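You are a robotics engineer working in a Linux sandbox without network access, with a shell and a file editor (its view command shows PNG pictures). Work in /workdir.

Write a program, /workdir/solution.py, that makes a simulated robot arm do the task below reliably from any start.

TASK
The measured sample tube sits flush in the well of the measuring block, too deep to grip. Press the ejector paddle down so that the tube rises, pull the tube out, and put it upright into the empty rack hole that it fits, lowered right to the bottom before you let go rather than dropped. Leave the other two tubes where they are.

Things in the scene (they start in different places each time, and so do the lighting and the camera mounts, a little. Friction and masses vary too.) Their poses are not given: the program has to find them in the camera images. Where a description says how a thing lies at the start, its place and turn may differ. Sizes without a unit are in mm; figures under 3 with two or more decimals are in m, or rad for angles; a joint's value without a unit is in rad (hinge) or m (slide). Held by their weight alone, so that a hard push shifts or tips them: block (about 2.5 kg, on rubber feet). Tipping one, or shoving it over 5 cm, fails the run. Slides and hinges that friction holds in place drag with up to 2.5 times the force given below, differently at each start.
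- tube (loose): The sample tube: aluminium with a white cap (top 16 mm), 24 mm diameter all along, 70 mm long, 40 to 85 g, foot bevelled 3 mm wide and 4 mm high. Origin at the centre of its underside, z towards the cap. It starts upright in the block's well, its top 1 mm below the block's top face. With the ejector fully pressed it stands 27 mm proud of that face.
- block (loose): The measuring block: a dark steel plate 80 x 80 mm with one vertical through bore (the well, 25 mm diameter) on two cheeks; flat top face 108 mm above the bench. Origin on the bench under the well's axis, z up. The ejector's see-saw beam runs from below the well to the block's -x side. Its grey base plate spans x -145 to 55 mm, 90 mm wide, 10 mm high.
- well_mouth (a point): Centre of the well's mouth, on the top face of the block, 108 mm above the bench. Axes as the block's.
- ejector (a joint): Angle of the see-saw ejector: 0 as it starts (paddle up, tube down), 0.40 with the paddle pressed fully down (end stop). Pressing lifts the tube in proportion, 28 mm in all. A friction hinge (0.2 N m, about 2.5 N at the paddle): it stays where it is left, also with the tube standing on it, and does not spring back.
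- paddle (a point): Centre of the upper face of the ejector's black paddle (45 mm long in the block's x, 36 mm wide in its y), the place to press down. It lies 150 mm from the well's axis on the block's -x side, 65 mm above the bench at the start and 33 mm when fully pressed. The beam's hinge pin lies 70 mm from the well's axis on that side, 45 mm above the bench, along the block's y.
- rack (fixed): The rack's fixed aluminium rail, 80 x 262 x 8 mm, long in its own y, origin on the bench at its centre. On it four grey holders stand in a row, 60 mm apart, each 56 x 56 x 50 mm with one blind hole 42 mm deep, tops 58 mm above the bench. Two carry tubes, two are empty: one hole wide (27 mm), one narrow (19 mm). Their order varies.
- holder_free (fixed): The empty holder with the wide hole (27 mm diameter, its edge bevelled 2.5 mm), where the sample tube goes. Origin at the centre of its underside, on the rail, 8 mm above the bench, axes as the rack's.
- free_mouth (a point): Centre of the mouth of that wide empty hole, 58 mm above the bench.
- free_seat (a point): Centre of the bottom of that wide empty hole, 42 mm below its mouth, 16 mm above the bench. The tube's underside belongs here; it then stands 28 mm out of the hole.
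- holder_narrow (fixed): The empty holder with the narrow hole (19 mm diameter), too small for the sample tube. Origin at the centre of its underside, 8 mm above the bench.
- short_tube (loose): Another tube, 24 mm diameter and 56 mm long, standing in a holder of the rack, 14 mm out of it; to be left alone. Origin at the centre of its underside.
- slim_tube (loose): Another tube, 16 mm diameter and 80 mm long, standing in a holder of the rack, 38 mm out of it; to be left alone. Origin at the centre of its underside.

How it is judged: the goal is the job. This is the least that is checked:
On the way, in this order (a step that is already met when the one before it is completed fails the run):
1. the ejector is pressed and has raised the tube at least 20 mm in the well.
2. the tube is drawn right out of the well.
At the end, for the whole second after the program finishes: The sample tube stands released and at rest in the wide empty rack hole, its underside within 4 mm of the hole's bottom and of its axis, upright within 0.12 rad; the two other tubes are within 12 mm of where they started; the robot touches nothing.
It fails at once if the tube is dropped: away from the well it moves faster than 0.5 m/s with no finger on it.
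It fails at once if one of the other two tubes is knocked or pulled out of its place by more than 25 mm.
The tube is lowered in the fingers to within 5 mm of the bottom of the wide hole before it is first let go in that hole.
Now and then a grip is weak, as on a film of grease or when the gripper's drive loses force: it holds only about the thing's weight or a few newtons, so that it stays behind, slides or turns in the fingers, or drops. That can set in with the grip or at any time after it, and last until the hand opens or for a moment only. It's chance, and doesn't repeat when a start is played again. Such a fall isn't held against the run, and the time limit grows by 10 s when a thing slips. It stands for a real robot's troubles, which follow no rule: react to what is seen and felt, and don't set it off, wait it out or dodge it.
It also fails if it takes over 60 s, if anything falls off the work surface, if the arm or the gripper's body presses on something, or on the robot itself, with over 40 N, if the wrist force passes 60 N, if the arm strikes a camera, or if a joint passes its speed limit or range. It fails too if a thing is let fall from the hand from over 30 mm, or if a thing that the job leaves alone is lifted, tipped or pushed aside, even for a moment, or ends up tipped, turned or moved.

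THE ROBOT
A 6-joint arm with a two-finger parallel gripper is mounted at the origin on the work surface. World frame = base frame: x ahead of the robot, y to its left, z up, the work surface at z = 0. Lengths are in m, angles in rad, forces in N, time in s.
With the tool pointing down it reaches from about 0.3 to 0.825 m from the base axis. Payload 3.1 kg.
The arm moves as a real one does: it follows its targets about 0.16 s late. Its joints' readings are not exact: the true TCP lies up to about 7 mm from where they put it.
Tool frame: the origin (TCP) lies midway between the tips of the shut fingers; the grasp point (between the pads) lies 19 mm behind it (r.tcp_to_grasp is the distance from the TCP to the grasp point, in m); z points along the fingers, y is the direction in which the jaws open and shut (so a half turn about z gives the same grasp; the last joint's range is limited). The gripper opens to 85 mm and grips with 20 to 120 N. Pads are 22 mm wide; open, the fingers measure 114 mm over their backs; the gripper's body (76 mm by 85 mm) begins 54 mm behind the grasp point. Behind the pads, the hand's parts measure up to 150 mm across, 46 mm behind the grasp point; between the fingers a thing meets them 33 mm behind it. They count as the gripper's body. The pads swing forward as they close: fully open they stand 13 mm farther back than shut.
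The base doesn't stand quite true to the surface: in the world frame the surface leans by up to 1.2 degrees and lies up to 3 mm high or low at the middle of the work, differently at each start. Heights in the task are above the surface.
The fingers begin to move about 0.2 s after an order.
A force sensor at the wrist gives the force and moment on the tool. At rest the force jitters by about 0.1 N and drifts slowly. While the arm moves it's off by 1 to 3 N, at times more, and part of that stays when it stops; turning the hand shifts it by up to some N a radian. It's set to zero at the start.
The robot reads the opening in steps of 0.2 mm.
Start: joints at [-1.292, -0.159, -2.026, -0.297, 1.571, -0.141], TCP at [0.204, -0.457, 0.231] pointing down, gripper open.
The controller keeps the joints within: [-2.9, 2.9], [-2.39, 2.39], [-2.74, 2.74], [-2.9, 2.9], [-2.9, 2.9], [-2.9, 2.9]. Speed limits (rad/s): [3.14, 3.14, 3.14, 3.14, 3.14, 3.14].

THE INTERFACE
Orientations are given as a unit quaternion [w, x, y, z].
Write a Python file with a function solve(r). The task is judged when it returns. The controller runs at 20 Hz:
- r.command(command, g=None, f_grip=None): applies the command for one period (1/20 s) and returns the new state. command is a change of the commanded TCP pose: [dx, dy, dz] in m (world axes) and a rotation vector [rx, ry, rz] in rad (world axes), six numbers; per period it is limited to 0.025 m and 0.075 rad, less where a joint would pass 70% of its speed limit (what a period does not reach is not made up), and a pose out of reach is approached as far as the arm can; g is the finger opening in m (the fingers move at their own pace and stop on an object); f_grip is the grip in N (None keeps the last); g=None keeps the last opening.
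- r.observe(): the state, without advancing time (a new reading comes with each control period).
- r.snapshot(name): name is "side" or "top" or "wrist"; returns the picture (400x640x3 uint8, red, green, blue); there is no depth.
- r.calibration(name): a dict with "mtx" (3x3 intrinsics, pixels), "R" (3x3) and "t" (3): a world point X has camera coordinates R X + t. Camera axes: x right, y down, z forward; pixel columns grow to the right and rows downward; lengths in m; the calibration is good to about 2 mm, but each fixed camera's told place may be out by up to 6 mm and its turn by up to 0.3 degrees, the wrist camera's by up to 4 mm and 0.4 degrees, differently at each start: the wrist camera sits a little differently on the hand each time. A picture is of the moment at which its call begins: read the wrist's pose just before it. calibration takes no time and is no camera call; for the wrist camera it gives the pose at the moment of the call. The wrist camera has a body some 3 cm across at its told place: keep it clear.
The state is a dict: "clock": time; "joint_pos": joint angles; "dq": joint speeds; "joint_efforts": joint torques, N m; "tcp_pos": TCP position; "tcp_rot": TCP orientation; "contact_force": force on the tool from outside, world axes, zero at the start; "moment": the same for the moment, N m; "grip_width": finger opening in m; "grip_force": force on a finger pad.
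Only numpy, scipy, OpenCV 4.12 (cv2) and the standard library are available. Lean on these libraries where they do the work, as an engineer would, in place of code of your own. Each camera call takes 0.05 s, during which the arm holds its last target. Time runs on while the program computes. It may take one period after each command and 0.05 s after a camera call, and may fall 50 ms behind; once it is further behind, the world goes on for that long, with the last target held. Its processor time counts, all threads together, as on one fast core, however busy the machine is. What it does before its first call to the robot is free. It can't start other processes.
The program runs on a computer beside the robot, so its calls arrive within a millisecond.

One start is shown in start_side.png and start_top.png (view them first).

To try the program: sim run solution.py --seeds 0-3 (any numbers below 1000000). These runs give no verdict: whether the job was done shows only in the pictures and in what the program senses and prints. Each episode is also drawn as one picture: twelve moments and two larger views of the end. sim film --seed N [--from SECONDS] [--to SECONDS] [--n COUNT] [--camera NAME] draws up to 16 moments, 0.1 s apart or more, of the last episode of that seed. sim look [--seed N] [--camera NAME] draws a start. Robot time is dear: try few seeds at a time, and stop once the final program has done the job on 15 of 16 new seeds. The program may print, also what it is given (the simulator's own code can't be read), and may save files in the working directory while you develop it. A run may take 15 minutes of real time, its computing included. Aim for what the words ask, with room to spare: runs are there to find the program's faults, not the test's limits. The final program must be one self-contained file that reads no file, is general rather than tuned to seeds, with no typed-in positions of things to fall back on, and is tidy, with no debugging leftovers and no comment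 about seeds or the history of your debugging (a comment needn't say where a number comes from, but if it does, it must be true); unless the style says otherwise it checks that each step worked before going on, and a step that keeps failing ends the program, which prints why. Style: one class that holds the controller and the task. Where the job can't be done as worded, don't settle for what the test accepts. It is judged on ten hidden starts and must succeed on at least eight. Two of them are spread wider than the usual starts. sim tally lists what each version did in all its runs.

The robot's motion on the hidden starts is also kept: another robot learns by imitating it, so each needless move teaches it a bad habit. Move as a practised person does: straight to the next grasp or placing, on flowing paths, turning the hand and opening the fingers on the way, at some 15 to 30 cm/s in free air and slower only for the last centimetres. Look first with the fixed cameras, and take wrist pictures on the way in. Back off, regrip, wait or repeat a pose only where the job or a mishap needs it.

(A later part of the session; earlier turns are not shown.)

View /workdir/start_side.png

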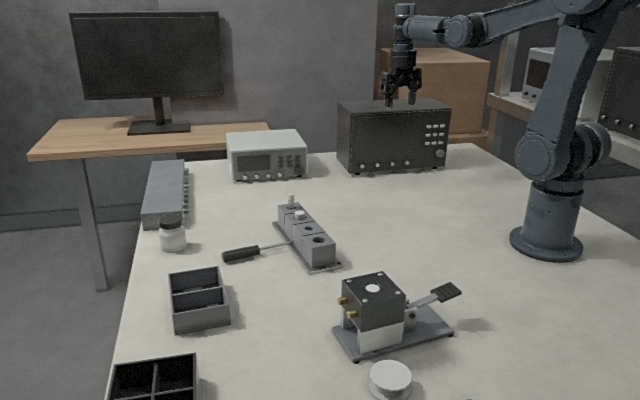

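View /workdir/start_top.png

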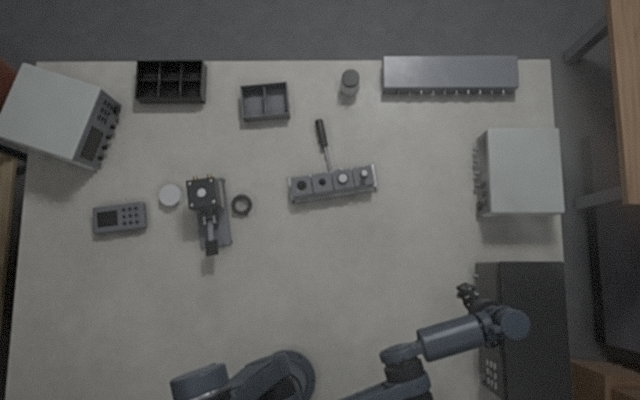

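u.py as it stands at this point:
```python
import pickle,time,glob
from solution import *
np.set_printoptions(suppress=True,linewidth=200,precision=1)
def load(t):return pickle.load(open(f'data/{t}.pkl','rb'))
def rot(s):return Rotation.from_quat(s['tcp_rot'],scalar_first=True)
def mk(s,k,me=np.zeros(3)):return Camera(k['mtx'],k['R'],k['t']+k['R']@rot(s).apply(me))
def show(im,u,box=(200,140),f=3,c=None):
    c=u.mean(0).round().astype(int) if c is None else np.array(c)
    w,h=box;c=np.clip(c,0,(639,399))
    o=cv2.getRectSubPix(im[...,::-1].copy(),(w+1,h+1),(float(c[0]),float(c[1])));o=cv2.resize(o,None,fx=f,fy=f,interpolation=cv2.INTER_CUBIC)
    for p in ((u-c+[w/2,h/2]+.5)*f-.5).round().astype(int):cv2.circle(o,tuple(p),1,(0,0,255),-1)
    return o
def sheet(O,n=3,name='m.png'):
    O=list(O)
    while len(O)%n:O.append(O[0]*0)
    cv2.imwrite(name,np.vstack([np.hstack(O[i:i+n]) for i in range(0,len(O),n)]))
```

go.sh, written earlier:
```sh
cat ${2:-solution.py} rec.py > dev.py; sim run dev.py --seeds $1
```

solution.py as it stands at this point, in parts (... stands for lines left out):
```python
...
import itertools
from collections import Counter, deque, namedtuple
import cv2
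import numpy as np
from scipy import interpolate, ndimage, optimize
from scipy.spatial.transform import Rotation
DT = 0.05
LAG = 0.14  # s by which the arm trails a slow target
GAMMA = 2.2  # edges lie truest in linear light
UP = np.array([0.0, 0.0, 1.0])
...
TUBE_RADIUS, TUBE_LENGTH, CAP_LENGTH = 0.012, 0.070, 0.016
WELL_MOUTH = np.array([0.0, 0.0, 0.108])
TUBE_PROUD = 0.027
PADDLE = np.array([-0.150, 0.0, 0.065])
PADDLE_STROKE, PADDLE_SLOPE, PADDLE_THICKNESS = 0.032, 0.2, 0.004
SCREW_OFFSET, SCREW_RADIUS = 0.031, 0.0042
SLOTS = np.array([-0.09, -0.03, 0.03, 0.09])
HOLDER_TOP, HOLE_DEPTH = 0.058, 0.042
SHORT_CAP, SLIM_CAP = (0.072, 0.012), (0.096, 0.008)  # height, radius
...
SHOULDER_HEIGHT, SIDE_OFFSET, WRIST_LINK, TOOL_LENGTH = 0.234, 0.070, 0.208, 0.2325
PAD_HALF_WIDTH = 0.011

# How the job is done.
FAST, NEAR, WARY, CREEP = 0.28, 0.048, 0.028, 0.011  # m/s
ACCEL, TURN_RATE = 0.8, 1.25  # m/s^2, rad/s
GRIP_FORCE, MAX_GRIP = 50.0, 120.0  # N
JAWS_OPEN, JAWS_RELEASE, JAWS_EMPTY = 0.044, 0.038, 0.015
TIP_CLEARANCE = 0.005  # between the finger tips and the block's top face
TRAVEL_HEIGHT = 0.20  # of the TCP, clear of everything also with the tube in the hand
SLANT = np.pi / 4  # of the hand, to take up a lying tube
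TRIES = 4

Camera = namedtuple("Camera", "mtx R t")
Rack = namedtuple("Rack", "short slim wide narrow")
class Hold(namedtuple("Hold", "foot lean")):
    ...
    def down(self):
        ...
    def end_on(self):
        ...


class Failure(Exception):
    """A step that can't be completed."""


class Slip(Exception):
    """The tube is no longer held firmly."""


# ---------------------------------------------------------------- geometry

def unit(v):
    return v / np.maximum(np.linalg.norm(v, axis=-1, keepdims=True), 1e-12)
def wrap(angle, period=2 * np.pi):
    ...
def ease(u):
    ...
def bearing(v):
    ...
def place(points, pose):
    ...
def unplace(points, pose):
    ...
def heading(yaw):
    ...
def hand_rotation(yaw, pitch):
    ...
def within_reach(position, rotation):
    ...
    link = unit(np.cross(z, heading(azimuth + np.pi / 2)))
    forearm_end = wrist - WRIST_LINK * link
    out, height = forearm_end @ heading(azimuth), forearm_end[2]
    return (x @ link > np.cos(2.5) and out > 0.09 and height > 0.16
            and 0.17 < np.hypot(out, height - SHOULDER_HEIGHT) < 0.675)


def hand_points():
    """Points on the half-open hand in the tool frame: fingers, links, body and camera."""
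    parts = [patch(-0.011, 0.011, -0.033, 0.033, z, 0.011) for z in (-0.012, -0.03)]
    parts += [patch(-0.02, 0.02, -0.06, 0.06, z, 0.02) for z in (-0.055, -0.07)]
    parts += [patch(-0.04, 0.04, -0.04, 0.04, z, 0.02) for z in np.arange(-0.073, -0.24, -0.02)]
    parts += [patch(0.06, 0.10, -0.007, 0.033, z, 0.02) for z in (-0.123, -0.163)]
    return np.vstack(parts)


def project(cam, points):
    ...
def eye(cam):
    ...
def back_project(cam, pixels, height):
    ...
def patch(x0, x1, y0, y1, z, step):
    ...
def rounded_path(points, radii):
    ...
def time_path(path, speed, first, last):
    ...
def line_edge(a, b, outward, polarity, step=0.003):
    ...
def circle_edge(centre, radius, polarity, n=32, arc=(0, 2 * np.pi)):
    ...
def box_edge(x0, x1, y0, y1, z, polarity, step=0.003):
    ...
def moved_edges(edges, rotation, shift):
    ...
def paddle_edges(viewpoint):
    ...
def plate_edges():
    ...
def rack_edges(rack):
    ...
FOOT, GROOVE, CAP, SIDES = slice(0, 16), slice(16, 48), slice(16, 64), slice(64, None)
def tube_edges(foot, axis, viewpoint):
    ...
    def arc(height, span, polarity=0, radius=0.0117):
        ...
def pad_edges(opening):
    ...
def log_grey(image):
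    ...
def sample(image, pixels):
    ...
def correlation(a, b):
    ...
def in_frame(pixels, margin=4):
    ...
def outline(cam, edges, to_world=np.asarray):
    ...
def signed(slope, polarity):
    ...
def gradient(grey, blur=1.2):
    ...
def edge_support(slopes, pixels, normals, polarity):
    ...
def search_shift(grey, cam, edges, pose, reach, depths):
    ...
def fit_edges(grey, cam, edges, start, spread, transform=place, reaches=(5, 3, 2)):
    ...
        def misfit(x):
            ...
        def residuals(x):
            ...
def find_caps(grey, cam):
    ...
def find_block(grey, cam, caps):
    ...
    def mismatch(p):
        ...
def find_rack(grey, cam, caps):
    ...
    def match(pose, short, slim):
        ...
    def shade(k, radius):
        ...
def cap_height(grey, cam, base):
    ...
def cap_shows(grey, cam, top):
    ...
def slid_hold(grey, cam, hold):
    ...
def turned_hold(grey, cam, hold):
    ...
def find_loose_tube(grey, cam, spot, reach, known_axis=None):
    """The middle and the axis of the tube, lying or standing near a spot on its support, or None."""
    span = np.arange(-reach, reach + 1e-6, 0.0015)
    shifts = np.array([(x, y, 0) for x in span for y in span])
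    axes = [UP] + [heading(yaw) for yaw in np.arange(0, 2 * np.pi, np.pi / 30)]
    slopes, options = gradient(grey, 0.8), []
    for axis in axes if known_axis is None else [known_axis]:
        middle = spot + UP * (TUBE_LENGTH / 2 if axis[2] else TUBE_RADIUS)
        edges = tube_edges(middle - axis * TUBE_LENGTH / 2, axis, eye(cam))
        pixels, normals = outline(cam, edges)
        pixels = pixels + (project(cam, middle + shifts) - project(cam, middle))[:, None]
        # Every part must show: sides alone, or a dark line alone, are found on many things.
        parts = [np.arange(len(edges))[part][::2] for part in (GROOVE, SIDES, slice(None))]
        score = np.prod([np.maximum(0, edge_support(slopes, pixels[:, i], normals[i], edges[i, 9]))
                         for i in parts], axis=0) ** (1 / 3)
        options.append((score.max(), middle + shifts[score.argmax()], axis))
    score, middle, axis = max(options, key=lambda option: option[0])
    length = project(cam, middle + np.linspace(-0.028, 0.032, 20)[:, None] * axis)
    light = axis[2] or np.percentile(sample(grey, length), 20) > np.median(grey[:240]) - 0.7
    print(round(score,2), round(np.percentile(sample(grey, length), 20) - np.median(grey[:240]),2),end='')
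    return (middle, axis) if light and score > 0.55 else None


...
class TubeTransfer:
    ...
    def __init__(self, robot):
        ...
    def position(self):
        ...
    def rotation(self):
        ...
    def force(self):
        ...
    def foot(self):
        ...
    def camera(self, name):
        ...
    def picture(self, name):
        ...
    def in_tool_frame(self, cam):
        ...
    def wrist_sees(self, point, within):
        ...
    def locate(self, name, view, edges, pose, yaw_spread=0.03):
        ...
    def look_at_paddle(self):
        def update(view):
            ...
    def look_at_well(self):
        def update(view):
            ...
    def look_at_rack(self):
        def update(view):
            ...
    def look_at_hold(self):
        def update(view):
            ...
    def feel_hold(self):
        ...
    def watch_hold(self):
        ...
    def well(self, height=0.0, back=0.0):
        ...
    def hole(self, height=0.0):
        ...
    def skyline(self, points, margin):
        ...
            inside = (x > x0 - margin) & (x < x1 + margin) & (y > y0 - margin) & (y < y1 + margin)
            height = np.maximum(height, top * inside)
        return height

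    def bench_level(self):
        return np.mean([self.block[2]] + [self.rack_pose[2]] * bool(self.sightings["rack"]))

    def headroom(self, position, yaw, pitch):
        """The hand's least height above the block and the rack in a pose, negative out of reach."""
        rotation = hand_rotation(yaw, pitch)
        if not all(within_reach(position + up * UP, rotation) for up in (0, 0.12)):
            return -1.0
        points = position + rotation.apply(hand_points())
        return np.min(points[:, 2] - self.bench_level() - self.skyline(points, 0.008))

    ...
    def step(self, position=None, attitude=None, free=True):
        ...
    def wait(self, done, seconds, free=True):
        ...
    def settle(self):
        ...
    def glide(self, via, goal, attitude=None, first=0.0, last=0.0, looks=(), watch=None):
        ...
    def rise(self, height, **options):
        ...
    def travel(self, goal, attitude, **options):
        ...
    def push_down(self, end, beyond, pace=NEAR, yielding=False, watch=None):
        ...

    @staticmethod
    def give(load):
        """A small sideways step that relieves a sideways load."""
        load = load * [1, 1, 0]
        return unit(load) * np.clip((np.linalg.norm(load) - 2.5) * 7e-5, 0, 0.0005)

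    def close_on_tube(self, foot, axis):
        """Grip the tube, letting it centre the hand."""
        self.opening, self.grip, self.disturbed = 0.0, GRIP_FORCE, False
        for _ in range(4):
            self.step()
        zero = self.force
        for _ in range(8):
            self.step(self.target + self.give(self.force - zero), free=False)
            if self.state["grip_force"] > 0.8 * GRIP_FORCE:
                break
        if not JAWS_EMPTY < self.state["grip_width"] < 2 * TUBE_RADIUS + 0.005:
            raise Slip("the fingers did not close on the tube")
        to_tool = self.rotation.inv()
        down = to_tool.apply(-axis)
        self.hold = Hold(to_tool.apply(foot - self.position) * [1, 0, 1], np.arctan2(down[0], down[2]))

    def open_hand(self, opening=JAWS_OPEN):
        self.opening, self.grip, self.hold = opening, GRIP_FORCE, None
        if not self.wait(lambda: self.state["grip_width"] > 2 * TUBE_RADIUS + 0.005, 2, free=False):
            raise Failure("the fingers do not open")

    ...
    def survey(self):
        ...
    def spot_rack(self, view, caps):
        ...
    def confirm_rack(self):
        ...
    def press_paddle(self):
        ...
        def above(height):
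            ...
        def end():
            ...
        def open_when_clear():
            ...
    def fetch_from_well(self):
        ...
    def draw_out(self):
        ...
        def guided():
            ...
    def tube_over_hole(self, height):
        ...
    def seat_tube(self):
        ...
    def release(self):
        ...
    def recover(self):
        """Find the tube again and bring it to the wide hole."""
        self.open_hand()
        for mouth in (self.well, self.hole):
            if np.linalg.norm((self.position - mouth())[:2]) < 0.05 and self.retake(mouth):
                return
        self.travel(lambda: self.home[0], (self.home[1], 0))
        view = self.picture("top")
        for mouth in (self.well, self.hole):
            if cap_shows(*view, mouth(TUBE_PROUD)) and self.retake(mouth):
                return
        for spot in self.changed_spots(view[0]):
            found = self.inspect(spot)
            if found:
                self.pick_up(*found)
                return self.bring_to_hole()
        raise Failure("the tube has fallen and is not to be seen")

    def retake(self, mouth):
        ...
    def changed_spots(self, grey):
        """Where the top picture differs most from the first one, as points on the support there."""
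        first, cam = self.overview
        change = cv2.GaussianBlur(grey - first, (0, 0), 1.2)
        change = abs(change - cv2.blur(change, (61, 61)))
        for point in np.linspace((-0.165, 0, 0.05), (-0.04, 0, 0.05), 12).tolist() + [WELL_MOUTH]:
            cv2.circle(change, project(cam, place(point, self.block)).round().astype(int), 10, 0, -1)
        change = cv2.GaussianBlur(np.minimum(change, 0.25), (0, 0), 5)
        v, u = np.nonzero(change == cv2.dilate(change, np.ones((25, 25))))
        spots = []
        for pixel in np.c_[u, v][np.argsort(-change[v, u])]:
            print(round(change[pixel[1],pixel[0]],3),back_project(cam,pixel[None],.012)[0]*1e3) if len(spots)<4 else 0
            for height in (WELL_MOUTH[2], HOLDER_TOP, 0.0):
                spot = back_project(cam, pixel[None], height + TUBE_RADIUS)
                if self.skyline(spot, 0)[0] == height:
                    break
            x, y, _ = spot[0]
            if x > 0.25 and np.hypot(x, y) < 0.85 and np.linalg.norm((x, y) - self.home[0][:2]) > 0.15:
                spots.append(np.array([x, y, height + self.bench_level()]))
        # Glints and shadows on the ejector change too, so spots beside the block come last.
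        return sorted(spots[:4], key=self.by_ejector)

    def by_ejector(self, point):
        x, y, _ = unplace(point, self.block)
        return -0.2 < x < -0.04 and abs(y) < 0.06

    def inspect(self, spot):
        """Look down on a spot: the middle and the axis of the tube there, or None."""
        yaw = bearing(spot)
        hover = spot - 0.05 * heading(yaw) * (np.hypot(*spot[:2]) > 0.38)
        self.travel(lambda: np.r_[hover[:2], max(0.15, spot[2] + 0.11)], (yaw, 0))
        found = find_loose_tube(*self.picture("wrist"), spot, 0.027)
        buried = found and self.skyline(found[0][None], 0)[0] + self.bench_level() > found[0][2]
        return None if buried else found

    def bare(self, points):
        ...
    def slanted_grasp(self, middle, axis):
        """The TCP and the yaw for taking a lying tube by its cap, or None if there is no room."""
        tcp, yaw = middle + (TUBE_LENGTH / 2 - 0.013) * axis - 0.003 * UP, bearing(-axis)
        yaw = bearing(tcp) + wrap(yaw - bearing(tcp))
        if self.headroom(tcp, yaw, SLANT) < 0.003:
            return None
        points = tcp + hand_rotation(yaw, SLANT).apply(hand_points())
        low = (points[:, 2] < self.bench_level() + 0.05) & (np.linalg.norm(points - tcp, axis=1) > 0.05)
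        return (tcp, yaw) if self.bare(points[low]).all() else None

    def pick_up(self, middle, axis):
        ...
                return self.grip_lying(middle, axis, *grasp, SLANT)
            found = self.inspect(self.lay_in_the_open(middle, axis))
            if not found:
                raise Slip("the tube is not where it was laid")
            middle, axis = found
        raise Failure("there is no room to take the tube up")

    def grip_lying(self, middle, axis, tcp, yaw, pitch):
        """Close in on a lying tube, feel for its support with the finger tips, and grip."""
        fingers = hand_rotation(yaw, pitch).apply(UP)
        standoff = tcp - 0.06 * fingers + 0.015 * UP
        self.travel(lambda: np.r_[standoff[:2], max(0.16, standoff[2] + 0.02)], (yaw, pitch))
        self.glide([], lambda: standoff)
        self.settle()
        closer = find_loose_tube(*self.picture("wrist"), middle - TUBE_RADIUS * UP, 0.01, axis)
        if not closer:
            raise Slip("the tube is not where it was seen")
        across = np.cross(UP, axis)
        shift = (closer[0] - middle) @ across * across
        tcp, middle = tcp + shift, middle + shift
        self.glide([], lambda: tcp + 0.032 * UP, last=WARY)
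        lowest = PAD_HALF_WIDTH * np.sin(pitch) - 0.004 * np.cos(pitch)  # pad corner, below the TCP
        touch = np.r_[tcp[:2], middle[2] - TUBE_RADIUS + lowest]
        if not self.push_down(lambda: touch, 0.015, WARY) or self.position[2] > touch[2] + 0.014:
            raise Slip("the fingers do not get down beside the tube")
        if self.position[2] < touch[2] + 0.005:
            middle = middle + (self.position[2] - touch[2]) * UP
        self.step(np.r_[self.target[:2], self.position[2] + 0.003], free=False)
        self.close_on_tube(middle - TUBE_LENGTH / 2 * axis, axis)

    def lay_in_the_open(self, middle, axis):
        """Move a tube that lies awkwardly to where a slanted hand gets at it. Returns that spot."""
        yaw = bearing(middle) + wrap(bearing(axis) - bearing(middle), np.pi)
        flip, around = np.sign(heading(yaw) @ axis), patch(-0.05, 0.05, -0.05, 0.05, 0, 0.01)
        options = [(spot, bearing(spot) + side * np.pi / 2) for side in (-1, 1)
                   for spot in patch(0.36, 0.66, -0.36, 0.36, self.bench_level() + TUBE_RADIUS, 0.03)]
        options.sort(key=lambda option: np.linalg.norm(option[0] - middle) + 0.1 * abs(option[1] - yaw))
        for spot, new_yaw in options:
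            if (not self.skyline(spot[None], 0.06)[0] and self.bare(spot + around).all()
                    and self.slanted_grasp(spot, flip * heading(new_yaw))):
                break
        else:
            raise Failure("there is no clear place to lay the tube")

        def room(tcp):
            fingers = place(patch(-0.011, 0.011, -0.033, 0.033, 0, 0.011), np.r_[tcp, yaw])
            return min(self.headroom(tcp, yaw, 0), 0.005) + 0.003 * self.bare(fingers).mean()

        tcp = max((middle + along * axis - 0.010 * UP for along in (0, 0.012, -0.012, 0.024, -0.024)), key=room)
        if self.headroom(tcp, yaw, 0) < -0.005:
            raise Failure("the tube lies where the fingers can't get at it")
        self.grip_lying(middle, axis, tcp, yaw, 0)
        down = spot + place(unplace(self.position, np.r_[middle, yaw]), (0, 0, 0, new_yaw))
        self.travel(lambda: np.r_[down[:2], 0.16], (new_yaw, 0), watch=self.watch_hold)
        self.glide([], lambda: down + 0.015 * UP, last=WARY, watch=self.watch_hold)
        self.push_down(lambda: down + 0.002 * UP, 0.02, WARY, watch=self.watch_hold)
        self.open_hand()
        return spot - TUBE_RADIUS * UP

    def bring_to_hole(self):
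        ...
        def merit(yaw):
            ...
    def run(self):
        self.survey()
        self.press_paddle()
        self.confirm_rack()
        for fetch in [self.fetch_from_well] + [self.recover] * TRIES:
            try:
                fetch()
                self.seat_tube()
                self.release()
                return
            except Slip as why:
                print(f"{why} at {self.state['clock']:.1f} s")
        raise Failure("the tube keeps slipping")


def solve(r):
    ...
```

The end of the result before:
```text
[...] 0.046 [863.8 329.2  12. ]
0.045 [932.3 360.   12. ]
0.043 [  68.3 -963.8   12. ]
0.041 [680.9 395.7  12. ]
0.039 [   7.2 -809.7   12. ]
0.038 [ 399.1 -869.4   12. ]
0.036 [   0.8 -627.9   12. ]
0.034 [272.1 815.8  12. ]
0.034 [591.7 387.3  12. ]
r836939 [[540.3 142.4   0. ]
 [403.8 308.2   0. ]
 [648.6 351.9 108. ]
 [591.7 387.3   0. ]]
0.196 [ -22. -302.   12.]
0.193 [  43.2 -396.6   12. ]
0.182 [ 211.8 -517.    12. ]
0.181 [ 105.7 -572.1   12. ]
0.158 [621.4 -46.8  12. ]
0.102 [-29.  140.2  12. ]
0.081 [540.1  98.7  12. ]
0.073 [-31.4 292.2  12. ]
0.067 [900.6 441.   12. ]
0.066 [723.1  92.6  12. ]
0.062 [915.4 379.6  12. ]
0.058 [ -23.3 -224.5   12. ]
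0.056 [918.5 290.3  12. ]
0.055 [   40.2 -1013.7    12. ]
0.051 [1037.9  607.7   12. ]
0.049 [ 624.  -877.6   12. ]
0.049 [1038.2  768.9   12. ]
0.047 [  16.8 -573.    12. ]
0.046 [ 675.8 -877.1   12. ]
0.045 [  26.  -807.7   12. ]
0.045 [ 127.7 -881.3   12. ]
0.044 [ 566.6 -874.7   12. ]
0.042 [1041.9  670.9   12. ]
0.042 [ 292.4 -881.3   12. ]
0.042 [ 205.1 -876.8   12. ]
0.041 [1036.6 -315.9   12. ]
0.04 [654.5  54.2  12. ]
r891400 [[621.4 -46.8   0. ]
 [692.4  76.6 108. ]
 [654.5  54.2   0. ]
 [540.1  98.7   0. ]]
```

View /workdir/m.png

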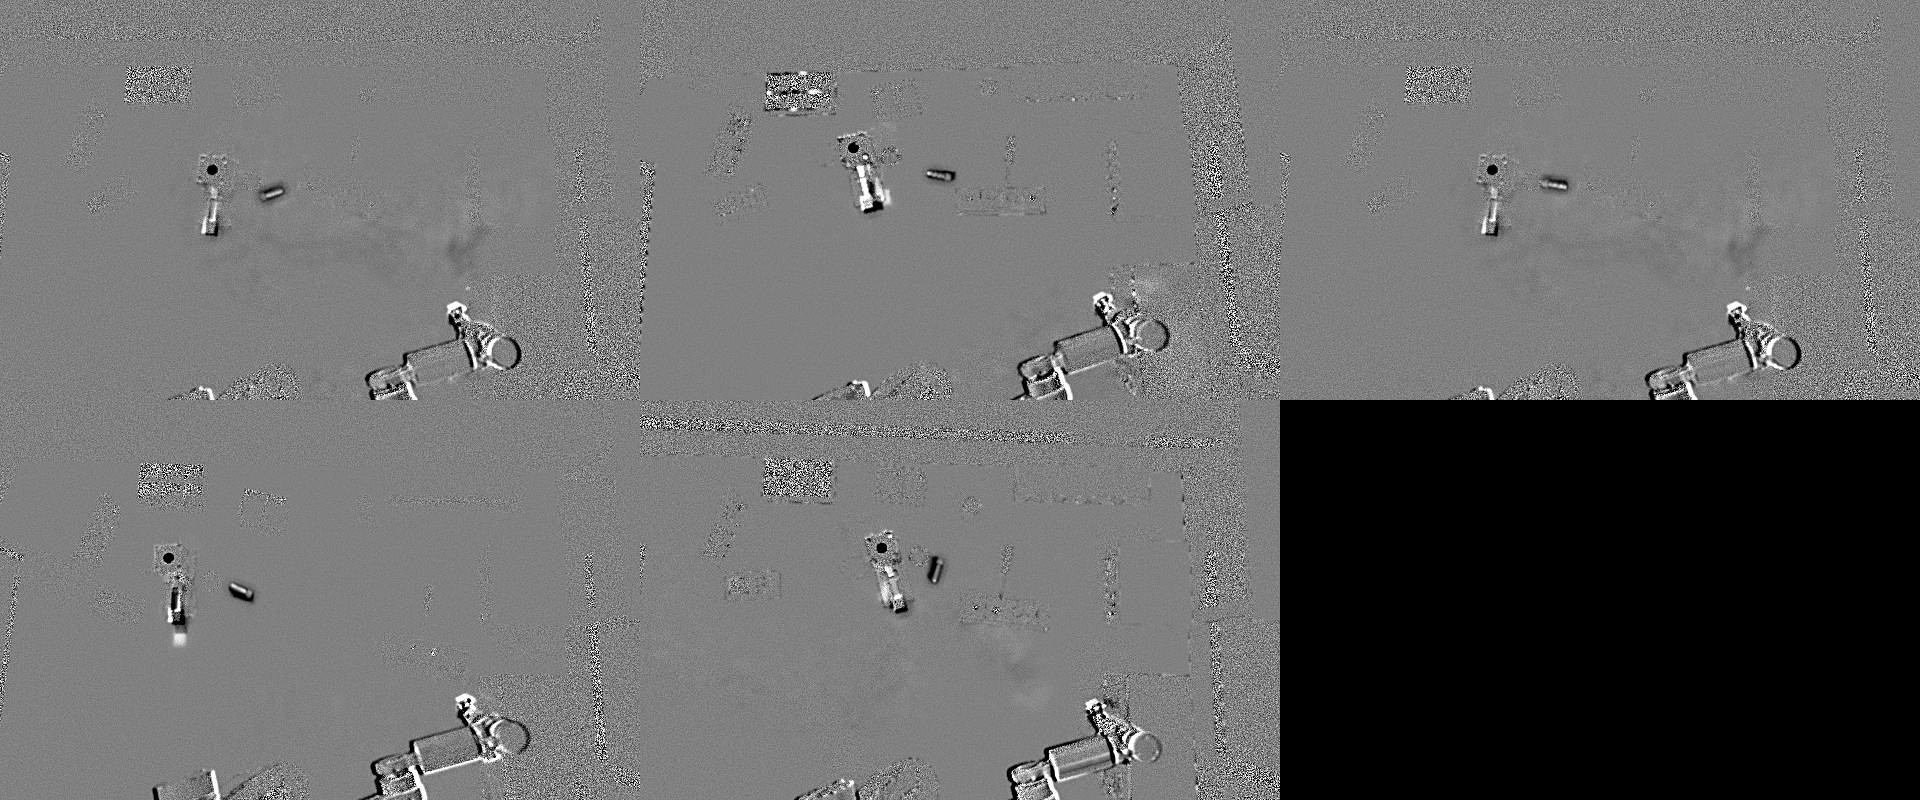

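```bash
cd /workdir; python - <<'E'
s=open('solution.py').read()
def rep(a,b):
    global s
    assert s.count(a)>=1,a
    s=s.replace(a,b)
s=''.join(l for l in s.splitlines(True) if not(l.strip().startswith('print(') and 'why' not in l))
rep("v, u = np.nonzero(change == cv2.dilate(change, np.ones((25, 25))))","v, u = np.nonzero((change == cv2.dilate(change, np.ones((25, 25)))) & (change > 0.065))")
i=s.index("        # Glints and shadows on");j=s.index("    def inspect")
s=s[:i]+'''        # The pressed ejector's glints and shadows have changed too, so spots near it come last.
        beam = place((-0.13, 0, 0), self.block)
        return sorted(spots[:4], key=lambda spot: np.linalg.norm((spot - beam)[:2]) < 0.12)

'''+s[j:]
rep("light and score > 0.55","light and score > (0.6 if known_axis is None else 0.45)")
rep('raise Failure("the tube has fallen and is not to be seen")','raise Slip("the fallen tube is not to be seen")')
rep('raise Failure("the tube keeps slipping")','raise Failure("the tube could not be recovered")')
rep('"""The tube is no longer held firmly."""','"""The tube is not where it should be, and has to be looked for."""')
open('solution.py','w').write(s)
E
cat > mis.py <<'E'

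_feel=TubeTransfer.feel_hold
def _f(self):
    st=getattr(self,'stage',0);up=self.target[2]-self.well()[2]
    if st==0 and up>.02:self.stage=1;print('fake weak');return False
    if st==1 and self.state['grip_force']>30 and up<.008 and getattr(self,'reopened',0):self.stage=2;self.opening=.03;return True
    if st==2:
        if up>.04:self.stage=3;self.opening=0;raise Slip('forced stay')
        return True
    if st==3 and self.foot[2]<self.hole(-.012)[2] and np.linalg.norm((self.foot-self.hole())[:2])<.02:self.stage=4;self.opening=.03;return True
    if st==4:
        if self.state['grip_width']>.025:self.stage=5;raise Slip('forced in hole')
        return True
    return _feel(self)
_oh=TubeTransfer.open_hand
def _o2(self,*a):self.reopened=1;_oh(self,*a)
TubeTransfer.feel_hold=_f;TubeTransfer.open_hand=_o2
E
cat solution.py mis.py > d2.py; sh go.sh 10 d2.py; sed -i 's/>0.05:/>0.02+0.2*(self.block[0]*1e4%1):/' drop.py; cat solution.py drop.py > d1.py; sh go.sh 9,11,12,13 d1.py
```

```text
seed 10: ran (16.5 s)
  peaks (forces smoothed over 0.04 s; joint_speed as a share of its limit): {'wrist_N': 20.82, 'joint_speed': 0.35}
  printed:
    0.05 survey ([-4.5, -3.0, 2.7], [0.71, 0.09, 0.0, 0.05], [0.51, -0.2, 0.0, 3.12], 0.79)
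    4.30 push_down (True, [1.8, -1.8, 0.3])
    6.20 close_on_tube ([-1.4, 0.1, 49.0], np.float64(0.025500000000000002), {'paddle': 3, 'plate': 3})
    fake weak
    6.40 feel_hold (49, [21.4])
    7.35 close_on_tube ([-1.1, 0.3, 48.5], np.float64(0.025500000000000002), {'paddle': 3, 'plate': 3})
    forced stay at 7.7 s
    9.05 close_on_tube ([-0.4, -0.4, 50.0], np.float64(0.0265), {'paddle': 3, 'plate': 4})
    11.60 retake (True, np.float64(0.0265))
    forced in hole at 12.4 s
    14.15 close_on_tube ([-0.1, -0.3, 48.8], np.float64(0.027999999999999997), {'paddle': 3, 'plate': 4, 'rack': 3})
    14.15 retake (True, np.float64(0.027999999999999997))
    14.25 push_down (True, [0.2, -0.3, -0.1])
    14.25 seat_tube ([0.2, -0.3, -0.1], [-0.1, -0.0, 48.8], -0.0, {'paddle': 3, 'plate': 4, 'rack': 3})
    15.15 release OK
    TAG 882398 T 15.15
seed 10 drawn, picture: /workdir/pics/film_18_10.png
1 run
seed 9: ran (14.65 s, 0.35 s of it while the program computed)
  peaks (forces smoothed over 0.04 s; joint_speed as a share of its limit): {'wrist_N': 17.69, 'joint_speed': 0.34}
  printed:
    0.05 survey ([-2.1, 1.1, 0.1], [0.68, 0.18, 0.0, 0.18], [0.54, -0.23, 0.0, -0.01], 0.74)
    4.51 push_down (True, [3.8, -1.0, 0.8])
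    6.56 close_on_tube ([-1.4, 0.2, 48.4], np.float64(0.027000000000000003), {'paddle': 4, 'plate': 3})
    forced at 8.2 s
    13.01 inspect ([590.8, -153.0, 1.7], ([596.8, -156.0, 13.7], [-104.5, -994.5, 0.0]))
    stopped: the tube lies where the fingers can't get at it
    TAG 865961 T 13.0083
seed 11: ran (58.83 s, 1.57 s of it while the program computed)
  peaks (forces smoothed over 0.04 s; joint_speed as a share of its limit): {'wrist_N': 15.54, 'joint_speed': 0.49}
  printed:
    0.05 survey ([-5.4, 0.7, 2.4], [0.67, 0.18, 0.0, -0.32], [0.54, -0.26, 0.0, 3.06], 0.76)
    4.55 push_down (True, [2.0, -3.2, 0.5])
    6.65 close_on_tube ([-1.1, 1.8, 49.9], np.float64(0.029), {'paddle': 3, 'plate': 3})
    forced at 8.2 s
    13.05 inspect ([405.9, 33.8, 1.6], None)
    15.22 inspect ([576.8, 267.7, 1.6], None)
    16.83 inspect ([513.1, 206.1, 1.6], None)
    the fallen tube is not to be seen at 16.8 s
    22.90 inspect ([365.6, 62.3, 1.6], ([370.1, 57.8, 13.6], [-587.8, -809.0, 0.0]))
    27.72 push_down (True, [-0.2, 0.3, -0.9])
    28.17 close_on_tube ([10.8, 0.7, -13.5], np.float64(0.029), {'paddle': 3, 'plate': 3})
    32.07 push_down (True, [0.7, -0.2, -2.6])
    32.37 lay_in_the_open [360.0, 60.0, 1.6]
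    35.62 inspect ([360.0, 60.0, 1.6], ([358.5, 58.5, 13.6], [207.9, -978.1, 0.0]))
    42.88 push_down (True, [0.2, -0.3, -4.3])
    43.33 close_on_tube ([43.4, 0.9, 36.6], np.float64(0.029), {'paddle': 3, 'plate': 3})
    47.17 bring_to_hole [ 1.6087915 -0.7831578]
    49.52 push_down (True, [0.1, -1.7, -1.4])
    49.52 seat_tube ([0.2, -1.8, -1.4], [43.4, 0.0, 36.6], 0.78, {'paddle': 3, 'plate': 3, 'rack': 5})
    the tube is not seen at the bottom of the hole at 50.4 s
    56.33 close_on_tube ([-1.0, 0.1, 47.1], np.float64(0.0295), {'paddle': 3, 'plate': 3, 'rack': 6})
    56.33 retake (True, np.float64(0.0295))
    56.58 push_down (True, [0.2, -0.1, 1.3])
    56.58 seat_tube ([0.3, -0.2, 1.3], [-1.0, 0.0, 47.1], -0.0, {'paddle': 3, 'plate': 3, 'rack': 6})
    57.48 release OK
    TAG 872696 T 57.475
seed 12: ran (41.72 s, 0.62 s of it while the program computed)
  peaks (forces smoothed over 0.04 s; joint_speed as a share of its limit): {'wrist_N': 16.35, 'joint_speed': 0.39}
  printed:
    0.05 survey ([-0.6, -0.8, -1.6], [0.63, 0.24, 0.0, -0.07], [0.39, -0.23, 0.0, -0.25], 0.74)
    4.60 push_down (True, [0.8, -0.8, -0.1])
    6.50 close_on_tube ([-2.3, -0.4, 49.7], np.float64(0.0275), {'paddle': 3, 'plate': 3})
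    forced at 8.1 s
    12.85 inspect ([461.2, -4.7, 6.2], ([467.2, -22.7, 18.2], [-809.0, -587.8, 0.0]))
    17.44 push_down (True, [0.1, -0.1, -0.2])
    17.89 close_on_tube ([35.4, -0.1, -13.7], np.float64(0.0275), {'paddle': 3, 'plate': 3})
    21.89 push_down (True, [0.0, -0.1, -1.3])
    22.19 lay_in_the_open [510.0, 0.0, 6.2]
    25.44 inspect ([510.0, 0.0, 6.2], ([510.0, 0.0, 18.2], [-0.0, -1000.0, 0.0]))
    32.52 push_down (True, [0.3, 0.6, -2.8])
    32.97 close_on_tube ([42.9, -0.1, 35.7], np.float64(0.0275), {'paddle': 3, 'plate': 3})
    37.37 bring_to_hole [ 0.32101444 -0.78045397]
    39.47 push_down (True, [-0.3, -0.4, 0.4])
    39.47 seat_tube ([-0.3, -0.4, 0.4], [41.5, -0.0, 34.3], 0.78, {'paddle': 3, 'plate': 3, 'rack': 7})
    40.37 release OK
    TAG 866473 T 40.3667
seed 13: ran (42.8 s, 0.65 s of it while the program computed)
  peaks (forces smoothed over 0.04 s; joint_speed as a share of its limit): {'wrist_N': 20.72, 'joint_speed': 0.45}
  printed:
    0.05 survey ([-2.2, 1.5, -0.6], [0.64, 0.16, 0.0, -0.17], [0.51, -0.16, 0.0, 0.04], 0.83)
    4.50 push_down (True, [1.3, -3.3, -0.9])
    6.55 close_on_tube ([-0.6, 0.9, 45.9], np.float64(0.027999999999999997), {'paddle': 3, 'plate': 3})
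    forced at 8.3 s
    9.05 retake (False, None)
    13.15 inspect ([388.1, -230.2, 7.5], ([395.6, -219.7, 19.5], [500.0, 866.0, 0.0]))
    19.19 push_down (True, [0.0, -0.2, -0.8])
    19.64 close_on_tube ([-34.4, 0.5, -13.5], None, {'paddle': 3, 'plate': 3, 'rack': 2})
    20.04 feel_hold (7, [23.6])
    20.09 feel_hold (4, [23.6])
    20.14 feel_hold (122, [20.1])
    20.19 feel_hold (119, [20.1])
    20.24 feel_hold (119, [20.1])
    20.29 feel_hold (119, [20.1])
    20.34 feel_hold (119, [20.1])
    20.39 feel_hold (119, [20.1])
    20.44 feel_hold (119, [20.1])
    20.49 feel_hold (119, [20.1])
    20.54 feel_hold (120, [20.1])
    20.59 feel_hold (120, [20.1])
    20.64 feel_hold (119, [20.1])
    20.69 feel_hold (120, [20.1])
    20.74 feel_hold (120, [20.1])
    20.79 feel_hold (120, [20.1])
    20.84 feel_hold (120, [20.1])
    20.89 feel_hold (120, [20.1])
    21.14 feel_hold (120, [20.1])
    21.19 feel_hold (120, [20.1])
    21.24 feel_hold (120, [20.1])
    21.29 feel_hold (120, [20.1])
    21.34 feel_hold (120, [20.1])
    21.39 feel_hold (120, [20.1])
    21.44 feel_hold (120, [20.1])
    21.49 feel_hold (120, [20.1])
    21.54 feel_hold (120, [20.1])
    21.59 feel_hold (120, [20.1])
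    21.64 feel_hold (120, [20.1])
    21.69 feel_hold (120, [20.1])
    21.74 feel_hold (120, [20.1])
    21.79 feel_hold (120, [20.1])
    21.84 feel_hold (120, [20.1])
    21.89 feel_hold (120, [20.1])
    21.94 feel_hold (120, [20.1])
    21.99 feel_hold (120, [20.1])
    22.04 feel_hold (120, [20.1])
    22.09 feel_hold (120, [20.1])
    22.14 feel_hold (120, [20.1])
    22.19 feel_hold (120, [20.1])
    22.24 feel_hold (120, [20.1])
    22.29 feel_hold (120, [20.1])
    22.34 feel_hold (120, [20.1])
    22.39 feel_hold (120, [20.1])
    22.44 feel_hold (120, [20.1])
    22.49 feel_hold (120, [20.1])
    22.54 feel_hold (120, [20.1])
    22.59 push_down (True, [0.5, -0.5, 1.1])
    22.89 lay_in_the_open [360.0, -210.0, 7.5]
    26.09 inspect ([360.0, -210.0, 7.5], ([358.5, -210.0, 19.5], [500.0, 866.0, 0.0]))
    33.30 push_down (True, [0.2, 0.4, -3.6])
    33.75 close_on_tube ([43.4, -0.3, 37.0], None, {'paddle': 3, 'plate': 3, 'rack': 2})
    38.40 bring_to_hole [-0.5638692  -0.78465965]
    40.60 push_down (True, [-1.1, 1.0, 0.0])
    40.60 seat_tube ([-1.0, 1.0, 0.0], [42.0, -0.0, 35.6], 0.78, {'paddle': 3, 'plate': 3, 'rack': 12})
    41.45 release OK
    TAG 809934 T 41.45
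seed 9 drawn, picture: /workdir/pics/film_22_9.png
seed 11 drawn, picture: /workdir/pics/film_22_11.png
seed 12 drawn, picture: /workdir/pics/film_22_12.png
seed 13 drawn, picture: /workdir/pics/film_22_13.png
4 run
```

```bash
cd /workdir; python - <<'E'
s=open('solution.py').read()
def rep(a,b):
    global s
    assert s.count(a)>=1,a
    s=s.replace(a,b)
def between(a,b,new):
    global s
    i=s.index(a);j=s.index(b,i);s=s[:i]+new+s[j:]
between("def hand_points","    parts += [patch(-0.04, 0.04",'''def pad_setback(opening):
    """How far the pads' tips stand behind the TCP at an opening."""
    return np.interp(opening, (0, 0.024, 0.044, 0.070, 0.085), (0, 0.001, 0.004, 0.009, 0.013))


def hand_points(opening):
    """Points on the hand in the tool frame: fingers, links, body and camera."""
    fingers, links = opening / 2 + 0.011, opening / 4 + 0.05
    parts = [patch(-0.011, 0.011, -fingers, fingers, z, 0.011) for z in (-0.012, -0.03)]
    parts += [patch(-0.02, 0.02, -links, links, z, 0.01) for z in (-0.055, -0.07)]
''')
rep("def headroom(self, position, yaw, pitch):","def headroom(self, position, yaw, pitch, opening=JAWS_OPEN):")
rep("rotation.apply(hand_points())","rotation.apply(hand_points(opening))");rep("apply(hand_points())","apply(hand_points(JAWS_OPEN))")
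rep("JAWS_OPEN, JAWS_RELEASE, JAWS_EMPTY = 0.044, 0.038, 0.015","JAWS_WIDE, JAWS_OPEN, JAWS_RELEASE, JAWS_EMPTY = 0.085, 0.044, 0.038, 0.015")
rep('''def close_on_tube(self, foot, axis):
        """Grip the tube, letting it centre the hand."""''','''def close_on_tube(self, foot, axis, size=2 * TUBE_RADIUS):
        """Grip the tube where it has that size, letting it centre the hand."""''')
rep('''if not JAWS_EMPTY < self.state["grip_width"] < 2 * TUBE_RADIUS + 0.005:''','''if abs(self.state["grip_width"] - size) > 0.007:''')
rep('''self.state["grip_width"] > 2 * TUBE_RADIUS + 0.005, 2''','''self.state["grip_width"] > opening - 0.01, 2''')
rep("def grip_lying(self, middle, axis, tcp, yaw, pitch):","def grip_lying(self, middle, axis, tcp, yaw, pitch, endwise=False):")
rep("        fingers = hand_rotation(yaw, pitch).apply(UP)\n","        self.opening, size = (JAWS_WIDE, TUBE_LENGTH) if endwise else (JAWS_OPEN, 2 * TUBE_RADIUS)\n        fingers = hand_rotation(yaw, pitch).apply(UP)\n")
rep('''        across = np.cross(UP, axis)
        shift = (closer[0] - middle) @ across * across
''','''        # An error in height misleads the view along the hand's heading, less so across it.
        jaws = heading(yaw + np.pi / 2)
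        shift = (closer[0] - middle) @ jaws * jaws if pitch else closer[0] - middle
''')
rep("lowest = PAD_HALF_WIDTH * np.sin(pitch) - 0.004 * np.cos(pitch)  # pad corner, below the TCP","lowest = PAD_HALF_WIDTH * np.sin(pitch) - pad_setback(self.opening) * np.cos(pitch)")
rep("        self.step(np.r_[self.target[:2], self.position[2] + 0.003], free=False)\n        self.close_on_tube(middle - TUBE_LENGTH / 2 * axis, axis)","""        swing = (pad_setback(self.opening) - pad_setback(size)) * np.cos(pitch)
        self.step(np.r_[self.target[:2], self.position[2] + swing + 0.001], free=False)
        self.close_on_tube(middle - TUBE_LENGTH / 2 * axis, axis, size)""")
between("    def lay_in_the_open","        self.travel(lambda: np.r_[down[:2]",'''    def upright_grasp(self, middle, axis):
        """The TCP and the yaw for lifting a lying tube with the hand upright, and whether endwise."""
        def room(grasp):
            tcp, yaw, endwise = grasp
            opening = JAWS_WIDE if endwise else JAWS_OPEN
            fingers = place(hand_points(opening)[:21] * [1, 1, 0], np.r_[tcp, yaw])
            headroom = self.headroom(tcp, yaw, 0, opening)
            return min(headroom, 0.002) + 0.003 * self.bare(fingers).mean() - 0.002 * endwise

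        along, across = (bearing(middle) + wrap(bearing(axis) + turn - bearing(middle), np.pi)
                         for turn in (0, np.pi / 2))
        low = middle - 0.010 * UP
        grasps = [(low + shift * axis, along, False) for shift in (0, 0.012, -0.012, 0.024, -0.024)]
        grasps += [(low + shift * heading(across), across, True) for shift in (0, 0.005, -0.005)]
        best = max(grasps, key=room)
        if room(best) < -0.012:
            raise Failure("the tube lies where the fingers can't get at it")
        return best

    def lay_in_the_open(self, middle, axis):
        """Move a tube that lies awkwardly to where a slanted hand gets at it. Returns that spot."""
        tcp, yaw, endwise = self.upright_grasp(middle, axis)
        around = patch(-0.05, 0.05, -0.05, 0.05, 0, 0.01)
        options = [(spot, wrap(bearing(spot) + side * np.pi / 2 - bearing(axis)))
                   for spot in patch(0.39, 0.66, -0.36, 0.36, self.bench_level() + TUBE_RADIUS, 0.03)
                   for side in (-1, 1)]
        options.sort(key=lambda option: np.linalg.norm(option[0] - middle) + 0.1 * abs(option[1]))
        for spot, turn in options:
            new_yaw = yaw + turn
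            if (not self.skyline(spot[None], 0.06)[0] and self.bare(spot + around).all()
                    and self.headroom(spot, new_yaw, 0, JAWS_WIDE) > 0
                    and abs(new_yaw - bearing(spot)) < 2.4
                    and self.slanted_grasp(spot, heading(bearing(axis) + turn))):
                break
        else:
            raise Failure("there is no clear place to lay the tube")
        self.grip_lying(middle, axis, tcp, yaw, 0, endwise)
        held = (self.position - tcp) * UP + tcp - middle
        down = spot + place(held, (0, 0, 0, turn))
''')
rep("        self.open_hand()\n        return spot","        self.open_hand(JAWS_WIDE if endwise else JAWS_OPEN)\n        return spot")
rep("fingers = place(hand_points(opening)[:21] * [1, 1, 0], np.r_[tcp, yaw])","points = hand_points(opening)\n            fingers = place(points[points[:, 2] > -0.02], np.r_[tcp, yaw])")
rep("        held = (self.position - tcp) * UP + tcp - middle\n        down = spot + place(held, (0, 0, 0, turn))\n","        down = spot + place(np.r_[tcp[:2], self.position[2]] - middle, (0, 0, 0, turn))\n")
open('solution.py','w').write(s)
E
cat solution.py drop.py > d1.py; sh go.sh 9 d1.py
cat > t17.py <<'E'
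from u import *
O=[]
for t,c,me in(('r872696',50.4,[-5.4,.7,2.4]),('r866473',40.3,[-.6,-.8,-1.6]),('r809934',41.4,[-2.2,1.5,-.6])):
    d=load(t);n,s,k,im=min(d['S'],key=lambda x:abs(x[1]['clock']-c));O.append(show(im,np.zeros((0,2)),(200,200),3,(290,200)))
sheet(O)
E
python t17.py
```

View /workdir/m.png

```text
seed 9: ran (50.88 s, 0.63 s of it while the program computed)
  peaks (forces smoothed over 0.04 s; joint_speed as a share of its limit): {'wrist_N': 21.12, 'joint_speed': 0.4}
  printed:
    0.05 survey ([-2.1, 1.1, 0.1], [0.68, 0.18, 0.0, 0.18], [0.54, -0.23, 0.0, -0.01], 0.74)
    4.51 push_down (True, [3.8, -1.0, 0.8])
    6.56 close_on_tube ([-1.4, 0.2, 48.4], np.float64(0.027000000000000003), {'paddle': 4, 'plate': 3})
    6.81 feel_hold (12, [23.0])
    6.86 feel_hold (6, [23.2])
    6.91 feel_hold (3, [23.2])
    6.96 feel_hold (2, [23.0])
    7.01 feel_hold (3, [19.7])
    the tube has left the fingers at 7.1 s
    9.21 close_on_tube ([-0.6, 0.4, 50.1], np.float64(0.0205), {'paddle': 4, 'plate': 4})
    forced at 10.6 s
    15.76 inspect ([607.8, -76.4, 2.8], ([600.3, -73.4, 14.8], [-406.7, -913.5, 0.0]))
    21.12 push_down (True, [0.5, 0.7, 1.3])
    21.57 close_on_tube ([32.2, 1.1, -13.9], np.float64(0.0205), {'paddle': 4, 'plate': 4})
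    21.88 feel_hold (29, [23.0])
    21.93 feel_hold (28, [23.0])
    21.98 feel_hold (28, [23.0])
    22.02 feel_hold (28, [23.0])
    22.07 feel_hold (28, [23.0])
    22.12 feel_hold (28, [23.0])
    22.18 feel_hold (28, [23.0])
    22.23 feel_hold (28, [23.0])
    22.27 feel_hold (28, [23.0])
    22.32 feel_hold (28, [23.0])
    22.38 feel_hold (28, [23.0])
    22.43 feel_hold (28, [23.0])
    22.48 feel_hold (28, [23.0])
    22.52 feel_hold (28, [23.0])
    22.57 feel_hold (28, [23.0])
    22.62 feel_hold (28, [23.0])
    22.68 feel_hold (28, [23.0])
    22.73 feel_hold (28, [23.0])
    22.77 feel_hold (28, [23.0])
    22.82 feel_hold (28, [23.0])
    22.88 feel_hold (28, [23.0])
    22.93 feel_hold (28, [23.0])
    23.12 feel_hold (28, [23.0])
    23.18 feel_hold (28, [23.0])
    23.23 feel_hold (28, [23.0])
    23.27 feel_hold (28, [23.0])
    23.32 feel_hold (28, [23.0])
    23.38 feel_hold (28, [23.0])
    23.43 feel_hold (28, [23.0])
    23.48 feel_hold (28, [23.0])
    23.52 feel_hold (28, [23.0])
    23.57 feel_hold (28, [23.0])
    23.62 feel_hold (28, [23.0])
    23.68 feel_hold (28, [23.0])
    23.73 feel_hold (28, [23.0])
    23.77 feel_hold (28, [23.0])
    23.82 feel_hold (28, [23.0])
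    23.88 feel_hold (28, [23.0])
    23.93 feel_hold (28, [23.0])
    23.98 feel_hold (28, [23.0])
    24.02 feel_hold (28, [23.0])
    24.07 feel_hold (28, [23.0])
    24.12 feel_hold (28, [23.0])
    24.18 feel_hold (28, [23.0])
    24.23 feel_hold (28, [23.0])
    24.27 feel_hold (28, [23.0])
    24.32 feel_hold (28, [23.0])
    24.38 feel_hold (28, [23.0])
    24.43 feel_hold (28, [23.0])
    24.48 feel_hold (28, [23.0])
    24.52 feel_hold (28, [23.0])
    24.57 feel_hold (28, [23.0])
    24.62 feel_hold (28, [23.0])
    24.68 feel_hold (28, [23.0])
    24.73 feel_hold (28, [23.0])
    24.77 feel_hold (28, [23.0])
    24.82 feel_hold (27, [23.0])
    24.88 feel_hold (28, [23.0])
    24.93 feel_hold (29, [23.0])
    24.98 push_down (True, [0.5, -0.6, -2.7])
    25.27 lay_in_the_open [660.0, -60.0, 2.8]
    28.52 inspect ([660.0, -60.0, 2.8], ([661.5, -63.0, 14.8], [-104.5, -994.5, 0.0]))
    35.53 push_down (True, [0.3, 0.9, -2.1])
    35.98 close_on_tube ([42.8, -1.6, 35.7], np.float64(0.0205), {'paddle': 4, 'plate': 4})
    39.73 bring_to_hole [ 1.46234474 -0.77794634]
    42.18 push_down (True, [1.6, -4.2, -1.2])
    42.18 seat_tube ([1.5, -4.6, -1.2], [42.8, -0.0, 35.7], 0.78, {'paddle': 4, 'plate': 4, 'rack': 5})
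    the tube is not seen at the bottom of the hole at 43.0 s
    48.38 close_on_tube ([-0.4, -1.0, 50.0], np.float64(0.026500000000000003), {'paddle': 4, 'plate': 4, 'rack': 6})
    48.38 retake (True, np.float64(0.026500000000000003))
    48.63 push_down (True, [0.4, -0.9, -1.7])
    48.63 seat_tube ([0.6, -1.0, -1.7], [-0.4, -0.0, 50.0], -0.0, {'paddle': 4, 'plate': 4, 'rack': 6})
    49.53 release OK
    TAG 869614 T 49.5333
seed 9 drawn, picture: /workdir/pics/film_23_9.png
1 run
```

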